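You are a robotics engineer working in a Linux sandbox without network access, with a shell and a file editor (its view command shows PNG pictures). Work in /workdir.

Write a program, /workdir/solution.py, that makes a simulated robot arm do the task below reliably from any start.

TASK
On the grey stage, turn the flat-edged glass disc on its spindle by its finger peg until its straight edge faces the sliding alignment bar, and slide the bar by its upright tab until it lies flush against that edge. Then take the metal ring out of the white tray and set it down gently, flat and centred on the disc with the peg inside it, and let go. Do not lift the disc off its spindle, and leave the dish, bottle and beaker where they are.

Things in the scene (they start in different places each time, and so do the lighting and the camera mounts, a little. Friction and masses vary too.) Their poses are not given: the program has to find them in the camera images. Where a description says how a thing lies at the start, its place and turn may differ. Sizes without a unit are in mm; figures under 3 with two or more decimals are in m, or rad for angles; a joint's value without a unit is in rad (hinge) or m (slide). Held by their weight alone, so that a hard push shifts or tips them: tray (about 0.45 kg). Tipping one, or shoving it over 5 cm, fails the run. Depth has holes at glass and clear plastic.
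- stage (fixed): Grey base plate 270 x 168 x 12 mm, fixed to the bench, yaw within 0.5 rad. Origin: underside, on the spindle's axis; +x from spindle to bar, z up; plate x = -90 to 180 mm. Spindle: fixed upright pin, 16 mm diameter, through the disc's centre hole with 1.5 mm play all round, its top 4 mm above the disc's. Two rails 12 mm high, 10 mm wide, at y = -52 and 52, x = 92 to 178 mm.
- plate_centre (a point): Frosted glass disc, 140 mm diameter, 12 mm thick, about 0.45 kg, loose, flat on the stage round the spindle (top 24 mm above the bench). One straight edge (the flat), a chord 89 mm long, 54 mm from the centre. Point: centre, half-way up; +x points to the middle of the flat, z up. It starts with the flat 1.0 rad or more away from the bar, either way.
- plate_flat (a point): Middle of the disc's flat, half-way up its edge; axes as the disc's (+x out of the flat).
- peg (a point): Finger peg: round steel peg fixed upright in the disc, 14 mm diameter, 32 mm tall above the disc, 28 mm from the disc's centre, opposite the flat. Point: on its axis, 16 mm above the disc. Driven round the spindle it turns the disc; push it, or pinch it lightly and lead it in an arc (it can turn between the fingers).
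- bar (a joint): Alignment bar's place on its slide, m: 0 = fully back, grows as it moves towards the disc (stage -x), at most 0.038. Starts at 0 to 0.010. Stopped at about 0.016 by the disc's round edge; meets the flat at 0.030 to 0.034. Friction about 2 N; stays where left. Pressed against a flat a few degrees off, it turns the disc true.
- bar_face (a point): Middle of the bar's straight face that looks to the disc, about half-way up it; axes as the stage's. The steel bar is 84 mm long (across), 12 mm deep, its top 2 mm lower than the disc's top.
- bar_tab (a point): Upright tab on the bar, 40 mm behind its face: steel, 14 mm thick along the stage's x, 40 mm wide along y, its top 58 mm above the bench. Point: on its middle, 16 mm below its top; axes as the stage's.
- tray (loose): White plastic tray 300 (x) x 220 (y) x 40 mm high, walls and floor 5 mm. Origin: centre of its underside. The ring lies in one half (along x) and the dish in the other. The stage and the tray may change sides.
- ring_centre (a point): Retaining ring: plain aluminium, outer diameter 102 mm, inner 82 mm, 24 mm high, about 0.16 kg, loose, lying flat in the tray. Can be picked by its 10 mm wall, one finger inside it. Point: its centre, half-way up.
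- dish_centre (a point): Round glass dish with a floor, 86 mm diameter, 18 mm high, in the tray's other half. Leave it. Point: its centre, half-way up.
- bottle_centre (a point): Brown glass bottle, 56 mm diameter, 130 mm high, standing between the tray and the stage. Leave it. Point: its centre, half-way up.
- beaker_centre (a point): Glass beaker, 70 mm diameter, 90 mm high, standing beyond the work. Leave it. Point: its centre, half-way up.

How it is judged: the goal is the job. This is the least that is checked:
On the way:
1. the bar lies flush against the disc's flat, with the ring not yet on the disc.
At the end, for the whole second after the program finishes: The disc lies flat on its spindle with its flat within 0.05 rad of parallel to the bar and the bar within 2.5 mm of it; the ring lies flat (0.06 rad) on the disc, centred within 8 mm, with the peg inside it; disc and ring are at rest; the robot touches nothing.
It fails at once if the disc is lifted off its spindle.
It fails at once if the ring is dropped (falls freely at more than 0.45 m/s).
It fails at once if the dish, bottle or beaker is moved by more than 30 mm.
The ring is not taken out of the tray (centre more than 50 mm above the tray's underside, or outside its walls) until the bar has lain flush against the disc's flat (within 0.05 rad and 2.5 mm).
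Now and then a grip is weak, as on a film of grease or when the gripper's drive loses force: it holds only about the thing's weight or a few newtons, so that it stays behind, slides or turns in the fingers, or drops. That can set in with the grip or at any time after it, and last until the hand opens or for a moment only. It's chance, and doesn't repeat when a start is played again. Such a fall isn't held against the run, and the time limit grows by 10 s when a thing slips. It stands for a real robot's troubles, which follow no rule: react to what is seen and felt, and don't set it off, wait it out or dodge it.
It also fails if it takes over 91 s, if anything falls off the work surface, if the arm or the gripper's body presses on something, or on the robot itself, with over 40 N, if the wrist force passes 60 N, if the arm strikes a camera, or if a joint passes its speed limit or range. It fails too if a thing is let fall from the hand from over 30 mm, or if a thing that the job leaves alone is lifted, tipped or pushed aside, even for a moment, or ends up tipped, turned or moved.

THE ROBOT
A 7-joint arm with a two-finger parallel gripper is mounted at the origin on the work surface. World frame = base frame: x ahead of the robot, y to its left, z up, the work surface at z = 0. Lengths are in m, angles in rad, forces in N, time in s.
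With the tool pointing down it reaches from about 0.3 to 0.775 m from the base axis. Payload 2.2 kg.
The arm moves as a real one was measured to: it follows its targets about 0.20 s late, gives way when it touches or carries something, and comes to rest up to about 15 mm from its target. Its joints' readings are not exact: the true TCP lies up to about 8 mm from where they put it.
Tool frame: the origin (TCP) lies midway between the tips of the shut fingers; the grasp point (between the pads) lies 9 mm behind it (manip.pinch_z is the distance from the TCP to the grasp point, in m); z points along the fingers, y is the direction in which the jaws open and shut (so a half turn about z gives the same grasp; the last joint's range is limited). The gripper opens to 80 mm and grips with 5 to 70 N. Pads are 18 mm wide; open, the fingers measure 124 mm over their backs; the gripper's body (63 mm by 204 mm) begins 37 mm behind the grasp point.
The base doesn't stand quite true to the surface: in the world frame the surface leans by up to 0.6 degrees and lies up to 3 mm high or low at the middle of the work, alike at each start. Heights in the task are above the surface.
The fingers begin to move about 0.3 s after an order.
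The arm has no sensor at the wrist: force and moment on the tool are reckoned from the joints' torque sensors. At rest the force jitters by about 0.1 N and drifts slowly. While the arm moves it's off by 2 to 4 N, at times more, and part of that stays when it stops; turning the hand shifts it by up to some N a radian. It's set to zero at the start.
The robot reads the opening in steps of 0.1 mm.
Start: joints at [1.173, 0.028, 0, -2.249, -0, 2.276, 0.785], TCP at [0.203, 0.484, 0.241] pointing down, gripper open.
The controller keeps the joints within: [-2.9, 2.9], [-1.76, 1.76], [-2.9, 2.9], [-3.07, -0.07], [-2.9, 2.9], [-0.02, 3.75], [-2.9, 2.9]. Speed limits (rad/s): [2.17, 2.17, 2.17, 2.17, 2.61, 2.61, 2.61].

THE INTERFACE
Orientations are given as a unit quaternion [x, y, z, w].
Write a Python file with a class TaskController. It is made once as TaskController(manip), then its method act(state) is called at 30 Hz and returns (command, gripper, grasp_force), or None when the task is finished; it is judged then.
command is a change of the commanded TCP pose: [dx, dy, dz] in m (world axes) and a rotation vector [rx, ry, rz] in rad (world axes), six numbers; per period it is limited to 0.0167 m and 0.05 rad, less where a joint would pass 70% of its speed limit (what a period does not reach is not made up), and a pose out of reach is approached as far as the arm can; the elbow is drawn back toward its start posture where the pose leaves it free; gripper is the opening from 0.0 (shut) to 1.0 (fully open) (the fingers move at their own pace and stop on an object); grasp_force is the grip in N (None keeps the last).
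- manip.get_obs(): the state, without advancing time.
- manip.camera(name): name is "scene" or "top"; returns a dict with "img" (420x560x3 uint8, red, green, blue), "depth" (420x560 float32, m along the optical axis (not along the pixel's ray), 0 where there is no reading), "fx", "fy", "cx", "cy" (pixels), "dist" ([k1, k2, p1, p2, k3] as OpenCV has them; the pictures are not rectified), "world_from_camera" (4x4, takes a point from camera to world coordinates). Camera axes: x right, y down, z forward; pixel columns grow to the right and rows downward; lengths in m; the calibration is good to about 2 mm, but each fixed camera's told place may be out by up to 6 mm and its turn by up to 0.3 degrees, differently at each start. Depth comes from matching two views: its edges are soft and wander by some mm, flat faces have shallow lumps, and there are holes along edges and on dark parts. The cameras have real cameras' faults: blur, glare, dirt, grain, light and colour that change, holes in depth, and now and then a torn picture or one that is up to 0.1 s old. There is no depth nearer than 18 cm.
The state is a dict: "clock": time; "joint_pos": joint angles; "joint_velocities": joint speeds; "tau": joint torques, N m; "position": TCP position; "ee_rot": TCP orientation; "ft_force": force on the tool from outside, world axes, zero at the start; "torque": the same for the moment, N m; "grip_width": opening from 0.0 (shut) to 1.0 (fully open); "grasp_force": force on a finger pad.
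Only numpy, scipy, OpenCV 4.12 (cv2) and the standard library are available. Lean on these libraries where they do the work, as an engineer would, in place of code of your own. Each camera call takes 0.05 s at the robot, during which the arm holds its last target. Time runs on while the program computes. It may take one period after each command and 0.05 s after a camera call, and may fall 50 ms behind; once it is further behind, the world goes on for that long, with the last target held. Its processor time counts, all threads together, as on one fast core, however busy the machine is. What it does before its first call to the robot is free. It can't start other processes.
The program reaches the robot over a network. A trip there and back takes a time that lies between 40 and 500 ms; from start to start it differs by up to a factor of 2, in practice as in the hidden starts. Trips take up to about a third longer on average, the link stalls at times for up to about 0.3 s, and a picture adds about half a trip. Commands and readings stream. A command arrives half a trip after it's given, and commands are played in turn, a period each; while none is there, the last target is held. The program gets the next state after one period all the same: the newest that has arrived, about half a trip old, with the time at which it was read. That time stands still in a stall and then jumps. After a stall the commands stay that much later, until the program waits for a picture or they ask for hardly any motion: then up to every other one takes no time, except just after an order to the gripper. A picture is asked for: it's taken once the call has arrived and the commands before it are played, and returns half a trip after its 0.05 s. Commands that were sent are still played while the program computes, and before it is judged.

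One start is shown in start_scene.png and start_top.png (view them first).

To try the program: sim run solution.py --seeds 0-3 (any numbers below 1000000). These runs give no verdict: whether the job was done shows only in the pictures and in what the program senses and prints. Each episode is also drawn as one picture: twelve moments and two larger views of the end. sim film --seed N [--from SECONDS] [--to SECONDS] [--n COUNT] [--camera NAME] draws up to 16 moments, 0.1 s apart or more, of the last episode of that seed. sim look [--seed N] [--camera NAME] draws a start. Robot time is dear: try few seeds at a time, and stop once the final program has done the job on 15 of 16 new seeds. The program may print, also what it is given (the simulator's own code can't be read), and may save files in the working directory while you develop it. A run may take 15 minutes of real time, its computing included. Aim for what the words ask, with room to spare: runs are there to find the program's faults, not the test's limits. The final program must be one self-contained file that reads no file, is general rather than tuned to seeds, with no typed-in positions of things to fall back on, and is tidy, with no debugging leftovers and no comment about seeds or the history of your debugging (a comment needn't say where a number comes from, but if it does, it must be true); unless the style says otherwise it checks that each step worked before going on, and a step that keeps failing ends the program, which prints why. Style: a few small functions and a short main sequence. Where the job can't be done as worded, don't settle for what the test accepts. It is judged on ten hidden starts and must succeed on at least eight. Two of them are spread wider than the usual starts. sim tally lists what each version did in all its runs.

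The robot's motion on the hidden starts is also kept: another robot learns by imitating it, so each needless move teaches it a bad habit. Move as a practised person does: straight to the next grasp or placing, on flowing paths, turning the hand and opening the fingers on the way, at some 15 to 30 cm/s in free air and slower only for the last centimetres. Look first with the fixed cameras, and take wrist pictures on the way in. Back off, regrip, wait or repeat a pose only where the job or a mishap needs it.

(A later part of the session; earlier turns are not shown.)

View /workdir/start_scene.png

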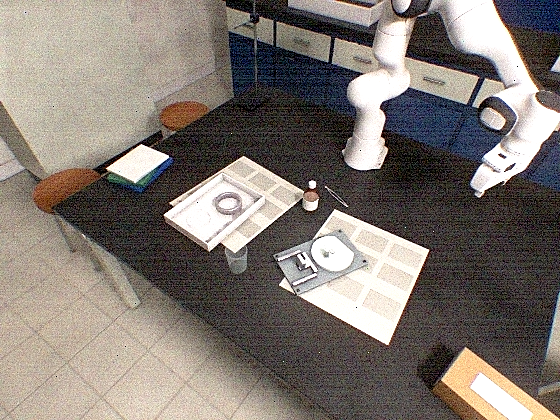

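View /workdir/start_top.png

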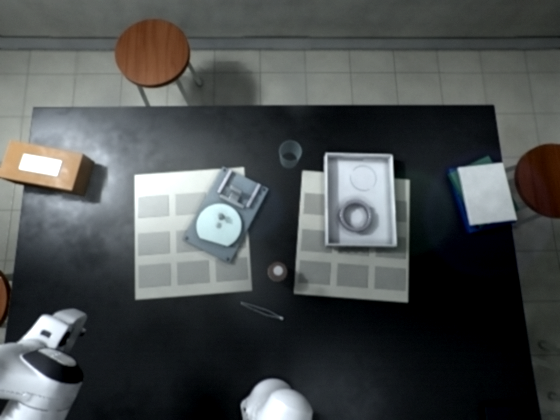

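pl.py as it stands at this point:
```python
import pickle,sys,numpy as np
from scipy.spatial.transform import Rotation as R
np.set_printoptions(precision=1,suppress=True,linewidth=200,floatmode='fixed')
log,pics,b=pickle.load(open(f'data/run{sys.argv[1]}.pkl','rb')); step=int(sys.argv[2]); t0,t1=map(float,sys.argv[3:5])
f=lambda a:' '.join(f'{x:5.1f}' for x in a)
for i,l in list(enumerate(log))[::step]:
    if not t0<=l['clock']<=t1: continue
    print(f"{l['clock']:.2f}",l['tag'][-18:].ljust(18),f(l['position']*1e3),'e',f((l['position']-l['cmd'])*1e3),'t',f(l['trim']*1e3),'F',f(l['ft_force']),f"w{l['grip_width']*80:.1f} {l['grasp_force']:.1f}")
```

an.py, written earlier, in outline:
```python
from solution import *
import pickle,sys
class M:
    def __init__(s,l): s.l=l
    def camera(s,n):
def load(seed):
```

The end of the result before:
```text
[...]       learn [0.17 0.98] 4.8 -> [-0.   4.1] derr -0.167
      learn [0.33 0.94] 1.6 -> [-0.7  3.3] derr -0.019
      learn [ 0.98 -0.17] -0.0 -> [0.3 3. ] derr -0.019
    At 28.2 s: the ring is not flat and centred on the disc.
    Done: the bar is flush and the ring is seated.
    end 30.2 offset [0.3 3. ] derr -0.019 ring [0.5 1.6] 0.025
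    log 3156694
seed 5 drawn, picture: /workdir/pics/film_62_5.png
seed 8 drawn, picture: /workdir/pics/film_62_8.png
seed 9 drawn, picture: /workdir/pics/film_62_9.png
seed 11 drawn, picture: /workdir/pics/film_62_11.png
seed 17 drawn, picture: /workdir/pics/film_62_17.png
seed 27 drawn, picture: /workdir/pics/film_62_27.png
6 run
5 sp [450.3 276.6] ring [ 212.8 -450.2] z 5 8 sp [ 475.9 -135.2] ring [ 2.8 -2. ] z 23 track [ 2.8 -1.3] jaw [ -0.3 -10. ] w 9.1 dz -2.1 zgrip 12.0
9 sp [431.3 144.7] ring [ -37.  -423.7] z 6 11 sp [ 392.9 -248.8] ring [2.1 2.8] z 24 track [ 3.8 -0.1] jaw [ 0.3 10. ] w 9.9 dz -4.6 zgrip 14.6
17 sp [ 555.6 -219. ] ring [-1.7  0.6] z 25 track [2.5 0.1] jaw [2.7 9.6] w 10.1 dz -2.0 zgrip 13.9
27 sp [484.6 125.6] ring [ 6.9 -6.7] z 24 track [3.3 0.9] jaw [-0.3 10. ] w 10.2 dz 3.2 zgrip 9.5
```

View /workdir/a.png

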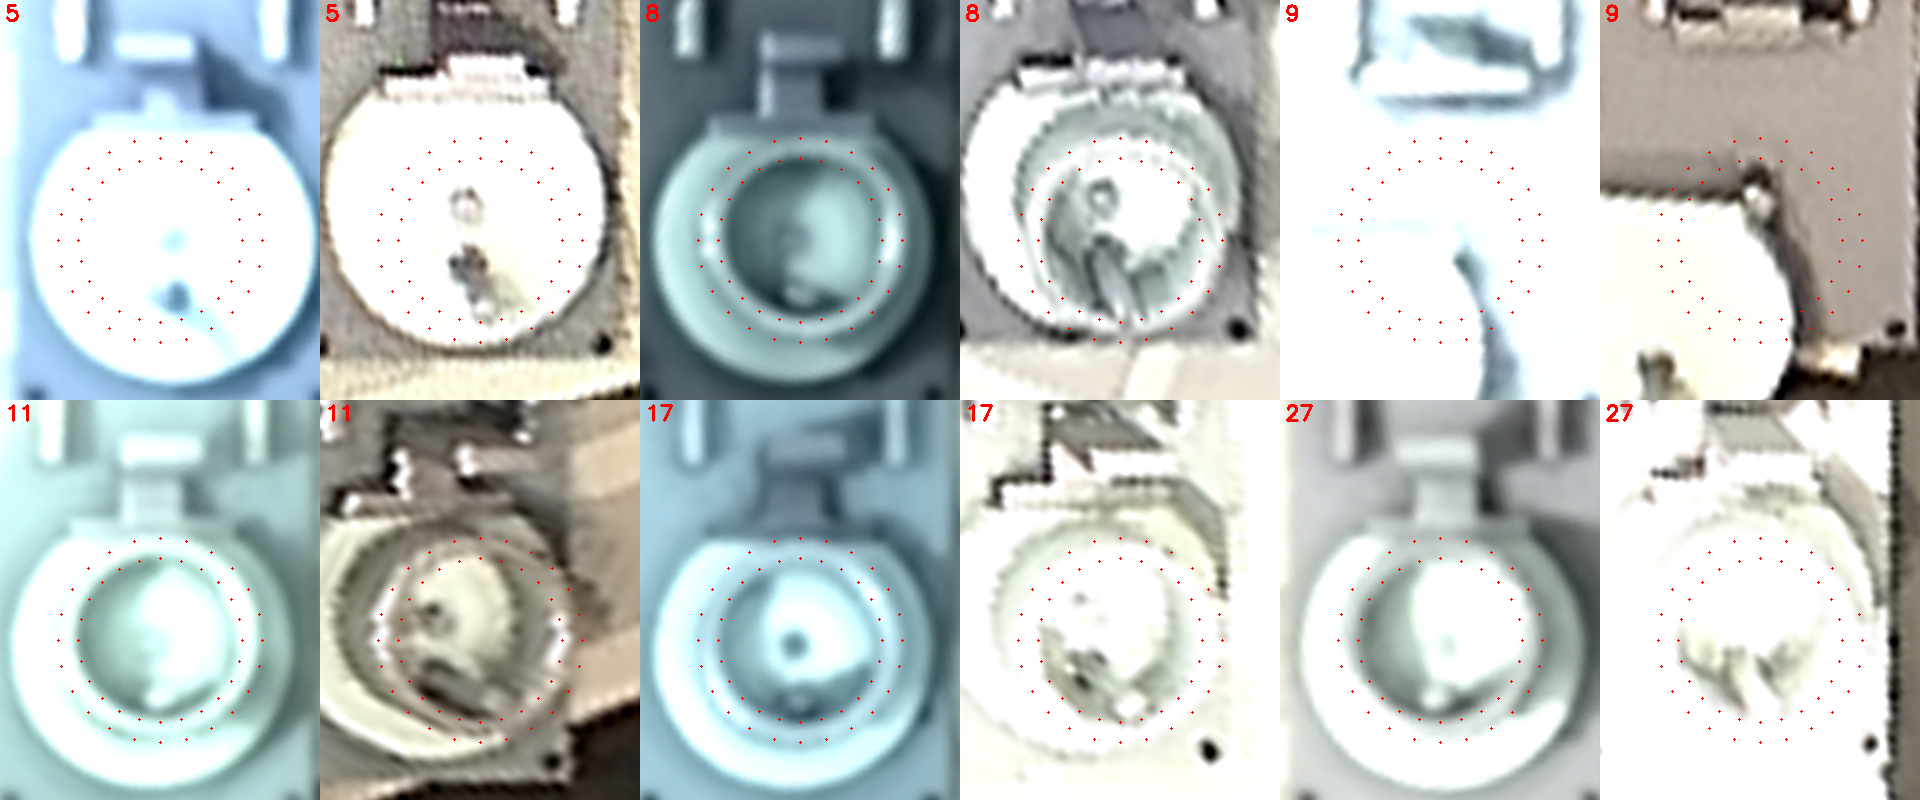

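```bash
cd /workdir; python3 pl.py 9 2 3.3 9; sim film --seed 9 --from 4.5 --to 9 --n 16 --camera scene
```

```text
3.37 rn_disc/reach_down 424.3 118.6  64.9 e   0.4   0.9  20.3 t  -0.8   1.8  -0.8 F  -0.5   1.5  -3.0 w52.0 0.0
3.44 rn_disc/reach_down 423.8 120.6  58.8 e  -0.1   2.9  14.7 t  -0.7   0.9  -0.9 F   0.3   1.1  -2.9 w52.0 0.0
3.50 rn_disc/reach_down 423.5 121.6  54.6 e  -0.4   3.9  10.6 t  -0.6   0.2  -1.0 F   0.6   1.2  -2.7 w52.0 0.0
3.57 rn_disc/reach_down 423.4 122.1  50.5 e  -0.5   4.4   6.5 t  -0.5  -0.4  -1.2 F   0.9   1.5  -2.4 w52.0 0.0
3.64 n_disc/settle/hold 423.6 121.8  47.2 e  -0.3   4.1   3.2 t  -0.5  -0.6  -1.2 F   1.0   2.1  -1.9 w52.0 0.0
3.70 n_disc/settle/hold 424.0 121.2  45.5 e   0.1   3.5   1.5 t  -0.6  -0.7  -1.2 F   0.5   1.5  -1.9 w52.0 0.0
3.77 n_disc/settle/hold 424.6 120.3  44.4 e   0.7   2.5   0.4 t  -0.8  -0.7  -1.2 F   0.6   1.2  -2.0 w52.0 0.0
3.84 n_disc/settle/hold 425.2 119.3  44.0 e   1.3   1.6  -0.0 t  -1.1  -0.7  -1.2 F   0.9   1.1  -2.5 w52.0 0.0
3.91 n_disc/settle/hold 425.6 118.7  43.9 e   1.7   1.0  -0.1 t  -1.3  -0.7  -1.2 F   0.9   0.8  -2.4 w52.0 0.0
3.97 n_disc/settle/hold 425.9 118.4  43.9 e   2.0   0.7  -0.1 t  -1.6  -0.8  -1.2 F   0.9   1.1  -2.4 w52.0 0.0
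4.03 urn_disc/shut/hold 426.0 118.4  43.9 e   2.0   0.7  -0.1 t  -1.7  -0.9  -1.2 F   0.8   1.6  -2.3 w52.0 0.0
4.30 /confirm_grip/hold 425.7 119.3  43.6 e   1.8   1.6  -0.4 t  -1.7  -0.9  -1.2 F   0.7   1.6  -2.5 w52.0 0.0
4.37 /confirm_grip/hold 425.7 119.3  43.6 e   1.8   1.6  -0.4 t  -1.7  -0.9  -1.2 F   0.8   1.7  -2.6 w52.0 0.0
4.42 /confirm_grip/hold 425.7 119.3  43.6 e   1.8   1.6  -0.4 t  -1.7  -0.9  -1.2 F   0.7   1.7  -2.5 w52.0 0.0
4.48 /confirm_grip/hold 425.7 119.4  43.6 e   1.8   1.6  -0.4 t  -1.7  -0.9  -1.2 F   0.6   1.7  -2.5 w52.0 0.0
4.57 /confirm_grip/hold 425.7 119.5  43.5 e   1.8   1.8  -0.5 t  -1.7  -0.9  -1.2 F   0.7   1.5  -2.3 w52.0 0.0
4.63 /confirm_grip/hold 425.7 119.6  43.5 e   1.8   1.9  -0.5 t  -1.7  -0.9  -1.2 F   0.7   1.3  -2.2 w50.9 0.0
4.69 /confirm_grip/hold 425.7 119.6  43.4 e   1.8   1.8  -0.6 t  -1.7  -0.9  -1.2 F   0.7   1.2  -2.2 w46.5 0.0
4.76 /confirm_grip/hold 425.7 119.5  43.4 e   1.8   1.7  -0.6 t  -1.7  -0.9  -1.2 F   0.8   1.0  -2.0 w40.5 0.0
4.83 /confirm_grip/hold 425.8 119.3  43.3 e   1.9   1.6  -0.7 t  -1.7  -0.9  -1.2 F   0.7   1.4  -2.1 w33.9 0.0
4.90 /confirm_grip/hold 425.8 119.1  43.3 e   1.9   1.4  -0.7 t  -1.7  -0.9  -1.2 F   0.7   1.6  -1.9 w26.5 0.0
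4.95 /confirm_grip/hold 425.9 119.0  43.2 e   2.0   1.3  -0.8 t  -1.7  -0.9  -1.2 F   0.6   1.5  -1.8 w21.6 0.0
5.02 /confirm_grip/hold 425.9 118.9  43.2 e   2.0   1.2  -0.8 t  -1.7  -0.9  -1.2 F  -2.0   0.8  -0.9 w14.9 0.7
5.09 /confirm_grip/hold 426.0 118.9  43.2 e   2.1   1.2  -0.8 t  -1.7  -0.9  -1.2 F  -0.5   1.5  -0.0 w13.7 9.9
5.17 turn_disc/lead_peg 426.1 118.9  43.1 e   0.6   0.4  -0.9 t  -1.7  -0.9  -1.2 F  -1.1   1.5   1.6 w13.7 9.9
5.23 turn_disc/lead_peg 426.2 118.9  43.1 e   0.7   0.4  -0.9 t  -1.7  -0.9  -1.2 F  -0.3   1.6  -1.5 w13.7 10.0
5.28 turn_disc/lead_peg 426.2 118.9  43.1 e   0.8   0.3  -0.9 t  -1.7  -0.9  -1.2 F  -0.6   1.7  -0.8 w13.7 10.0
5.37 turn_disc/lead_peg 426.2 118.8  43.1 e   1.6   0.1  -0.9 t  -1.7  -0.9  -1.2 F  -0.5   1.4  -0.9 w13.7 10.0
5.43 turn_disc/lead_peg 426.3 118.8  43.1 e   3.1  -0.5  -0.9 t  -1.7  -0.9  -1.2 F  -0.3   1.5  -1.2 w13.7 10.0
5.50 turn_disc/lead_peg 426.4 118.8  43.1 e   5.0  -1.3  -0.9 t  -1.7  -0.9  -1.2 F  -0.5   1.4  -1.2 w13.7 10.0
5.56 turn_disc/lead_peg 426.4 118.8  43.1 e   7.1  -2.3  -0.9 t  -1.7  -0.9  -1.2 F  -0.1   1.2  -1.7 w13.7 10.0
5.62 turn_disc/lead_peg 426.5 118.8  43.1 e   9.0  -3.5  -0.9 t  -1.7  -0.9  -1.2 F  -0.5   1.7  -1.3 w13.7 10.0
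5.70 turn_disc/lead_peg 426.6 118.9  43.2 e  10.9  -4.7  -0.8 t  -1.7  -0.9  -1.2 F   0.8   1.1  -2.5 w13.7 10.0
5.76 turn_disc/lead_peg 426.5 119.2  43.2 e  12.6  -5.8  -0.8 t  -1.7  -0.9  -1.2 F   1.9   0.7  -2.1 w13.7 10.0
5.83 turn_disc/lead_peg 426.3 120.0  43.2 e  13.9  -6.6  -0.8 t  -1.7  -0.9  -1.2 F   0.1  -0.4  -2.7 w13.7 10.0
5.90 turn_disc/lead_peg 425.6 121.1  43.2 e  14.7  -7.2  -0.8 t  -1.7  -0.9  -1.2 F   0.2  -1.4  -2.8 w13.7 10.0
5.96 turn_disc/lead_peg 424.9 122.3  43.1 e  15.2  -7.8  -0.9 t  -1.7  -0.9  -1.2 F   0.0  -0.7  -2.9 w13.6 10.0
6.02 turn_disc/lead_peg 424.0 123.5  43.0 e  15.5  -8.6  -1.0 t  -1.7  -0.9  -1.2 F   0.9  -0.4  -1.7 w13.6 10.0
6.09 turn_disc/lead_peg 422.8 124.9  42.8 e  15.3  -9.1  -1.2 t  -1.7  -0.9  -1.2 F   0.7  -1.4  -0.6 w13.6 10.0
6.17 turn_disc/lead_peg 421.3 126.7  42.6 e  14.6  -9.3  -1.4 t  -1.7  -0.9  -1.2 F   0.4  -2.2  -1.5 w13.6 10.0
6.23 turn_disc/lead_peg 419.9 128.6  42.5 e  13.9  -9.2  -1.5 t  -1.7  -0.9  -1.2 F   1.9  -1.9  -2.6 w13.5 10.0
6.29 disc/lead_peg/hold 420.4 131.7  43.2 e  11.2   3.6  -0.8 t  -2.4   1.3  -1.2 F   5.3   1.8  -1.9 w8.0 5.4
6.37 disc/lead_peg/hold 419.7 136.8  43.7 e  10.6   8.7  -0.3 t  -2.4   1.3  -1.2 F  -0.5  -2.7  -3.1 w1.7 0.0
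6.42 disc/lead_peg/hold 417.3 139.0  43.2 e   8.2  10.9  -0.8 t  -2.4   1.3  -1.2 F  -0.4  -2.7  -2.0 w0.4 0.0
6.49 disc/lead_peg/hold 415.7 140.6  42.8 e   6.5  12.4  -1.2 t  -2.4   1.3  -1.2 F   3.2  -0.2  -3.2 w0.4 1.4
6.57 disc/lead_peg/hold 415.9 140.4  42.9 e   6.8  12.3  -1.1 t  -2.4   1.3  -1.2 F   4.0   2.3  -6.1 w0.4 2.9
6.63 disc/lead_peg/hold 416.2 140.2  43.0 e   7.1  12.1  -1.0 t  -2.4   1.3  -1.2 F   4.1   2.6  -6.0 w0.4 2.9
6.69 aside/release/hold 416.3 140.2  43.0 e   7.2  12.1  -1.0 t  -2.4   1.3  -1.2 F   4.1   2.5  -6.1 w0.4 2.9
6.92 aside/release/hold 416.9 139.7  43.1 e   7.8  11.6  -0.9 t  -2.4   1.3  -1.2 F   3.7   2.9  -5.9 w0.4 3.2
7.00 aside/release/hold 417.0 139.6  43.1 e   7.9  11.5  -0.9 t  -2.4   1.3  -1.2 F   3.3   2.9  -5.8 w0.4 3.2
7.07 aside/release/hold 417.1 139.6  43.1 e   7.9  11.5  -0.9 t  -2.4   1.3  -1.2 F   3.2   2.6  -5.3 w0.4 3.0
7.12 aside/release/hold 417.1 139.6  43.0 e   7.9  11.5  -1.0 t  -2.4   1.3  -1.2 F   2.9   2.3  -4.5 w0.4 2.8
7.19 aside/release/hold 417.1 139.6  43.0 e   8.0  11.5  -1.0 t  -2.4   1.3  -1.2 F   2.5   2.0  -2.7 w0.4 2.5
7.26 aside/release/hold 417.2 139.7  42.9 e   8.0  11.6  -1.1 t  -2.4   1.3  -1.2 F   2.1   3.2  -3.0 w1.1 2.9
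7.33 stand_aside        417.0 140.7  42.9 e   7.9  12.6  -1.1 t  -3.5  -0.4  -1.1 F   1.2   3.6  -0.9 w6.6 2.6
7.38 stand_aside        416.7 141.8  42.8 e   7.6  13.7  -1.2 t  -5.1  -3.3  -0.8 F   0.7   3.1  -0.2 w11.2 2.4
7.47 stand_aside        416.2 142.9  42.7 e   7.1  14.8  -1.7 t  -6.2  -5.8  -0.6 F  -0.2   0.8  -2.0 w19.3 1.1
7.53 stand_aside        416.4 142.4  42.6 e   7.2  14.3  -3.5 t  -7.1  -7.6  -0.4 F   0.4   4.1  -1.5 w25.9 2.5
7.60 stand_aside        416.3 142.8  42.6 e   7.2  14.7  -7.3 t  -7.7  -9.0  -0.3 F   0.8   5.8  -0.9 w31.8 3.1
7.67 stand_aside        416.2 143.2  42.6 e   7.1  15.1 -13.5 t  -8.2 -10.2  -0.2 F   0.4   6.2  -1.0 w33.8 3.2
7.72 stand_aside        416.2 143.2  42.8 e   7.0  15.1 -21.7 t  -8.6 -11.3  -0.1 F   1.2   7.5  -2.5 w34.2 3.7
7.80 stand_aside        415.9 142.9  43.2 e   6.8  14.8 -30.9 t  -9.4 -12.8  -0.0 F   2.5   8.7  -6.0 w34.3 4.7
7.87 stand_aside        415.7 142.3  44.1 e   6.5  14.2 -39.9 t -10.2 -14.5  -0.1 F   3.5   8.1  -8.6 w34.3 4.7
7.92 stand_aside        415.2 141.5  45.8 e   6.1  13.4 -48.2 t -10.9 -16.1  -0.2 F   3.4   7.4  -8.4 w34.3 4.0
7.98 stand_aside        414.6 139.6  49.0 e   5.4  11.5 -55.0 t -11.5 -17.2  -0.1 F   2.4   5.9  -8.1 w34.3 3.2
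8.07 stand_aside        413.0 134.2  56.2 e   3.9   6.0 -57.8 t -11.7 -17.3  -0.0 F  -0.4  -1.0  -4.0 w34.5 0.3
8.13 stand_aside        411.5 127.2  64.5 e   2.3  -0.9 -59.5 t -11.5 -15.9  -0.1 F  -1.6  -1.6  -3.9 w34.5 0.1
8.20 stand_aside        410.4 120.8  74.8 e   1.3  -7.4 -59.2 t -11.3 -13.7  -0.1 F  -3.2  -1.9  -2.9 w34.5 0.0
8.25 stand_aside        409.8 117.1  83.3 e   0.8 -11.2 -60.6 t -11.2 -11.2  -0.1 F  -1.8  -2.0  -2.1 w34.5 0.0
8.33 stand_aside        409.0 114.2  98.0 e   0.7 -15.3 -55.3 t -11.1  -9.0  -0.2 F  -2.7  -2.8  -2.7 w34.5 0.0
8.38 stand_aside        408.6 114.1 106.9 e   2.5 -19.2 -54.6 t -11.1  -7.5   0.3 F  -2.8  -2.2  -2.8 w34.5 0.0
8.46 stand_aside        408.0 115.6 119.7 e   6.1 -25.1 -48.1 t -11.0  -6.7   0.1 F  -2.0  -2.7  -3.4 w34.5 0.0
8.53 stand_aside        406.9 118.5 131.8 e  11.3 -33.2 -40.7 t -10.6  -6.6   0.6 F  -2.2  -3.0  -2.9 w34.5 0.0
8.60 stand_aside        405.2 122.2 141.6 e  17.5 -43.3 -34.1 t  -9.2  -5.7   0.5 F  -1.8  -0.9  -2.0 w34.5 0.0
8.66 stand_aside        403.1 126.6 149.6 e  24.2 -54.1 -28.7 t  -7.9  -4.9   0.5 F  -1.2  -1.7  -2.5 w34.5 0.0
8.73 stand_aside        399.6 134.3 158.6 e  29.5 -61.9 -22.1 t  -6.9  -4.2   0.4 F  -0.5  -1.6  -1.0 w34.5 0.0
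8.79 stand_aside        395.9 142.3 164.4 e  34.7 -69.3 -18.7 t  -5.9  -3.7   0.4 F  -0.1  -2.4  -1.0 w34.5 0.0
8.86 stand_aside        390.3 154.3 169.6 e  38.0 -72.8 -15.9 t  -5.1  -3.2   0.3 F   0.9  -2.6  -1.6 w34.5 0.0
8.93 stand_aside        383.3 168.9 173.5 e  39.9 -73.7 -14.6 t  -4.4  -2.7   0.3 F   0.8  -2.8  -2.2 w34.5 0.0
9.00 stand_aside        374.1 187.1 176.6 e  39.5 -70.9 -13.9 t  -3.8  -2.4   0.2 F   0.6  -1.8  -2.8 w34.5 0.0
picture: /workdir/pics/part_1_9.png
```

View /workdir/pics/part_1_9.png

```bash
cd /workdir; cat > t9.py <<'E'
from an import *
log,pics,B,b=load(sys.argv[1]); r=[]
for p in pics[:int(sys.argv[2])]:
    c=b.top if p[1]=='top' else b.scene
    u,v=c.pixels(np.r_[b.spindle,.04]).astype(int); im=cv2.resize(p[3]['img'][v-45:v+35,u-45:u+35],None,fx=6,fy=6,interpolation=cv2.INTER_CUBIC)
    t=(c.pixels(p[2]['position'])-[u-45,v-45]+.5)*6; cv2.circle(im,tuple(t.astype(int)),3,(255,0,0),-1); cv2.putText(im,'%.1f'%p[2]['clock'],(5,20),0,.7,(255,0,0),2); r.append(im)
r=r[1:]; r+=[r[0]*0]*(-len(r)%4)
cv2.imwrite('b.png',np.vstack([np.hstack(r[k:k+4]) for k in range(0,len(r),4)])[...,::-1])
E
python3 t9.py 9 13
```

View /workdir/b.png

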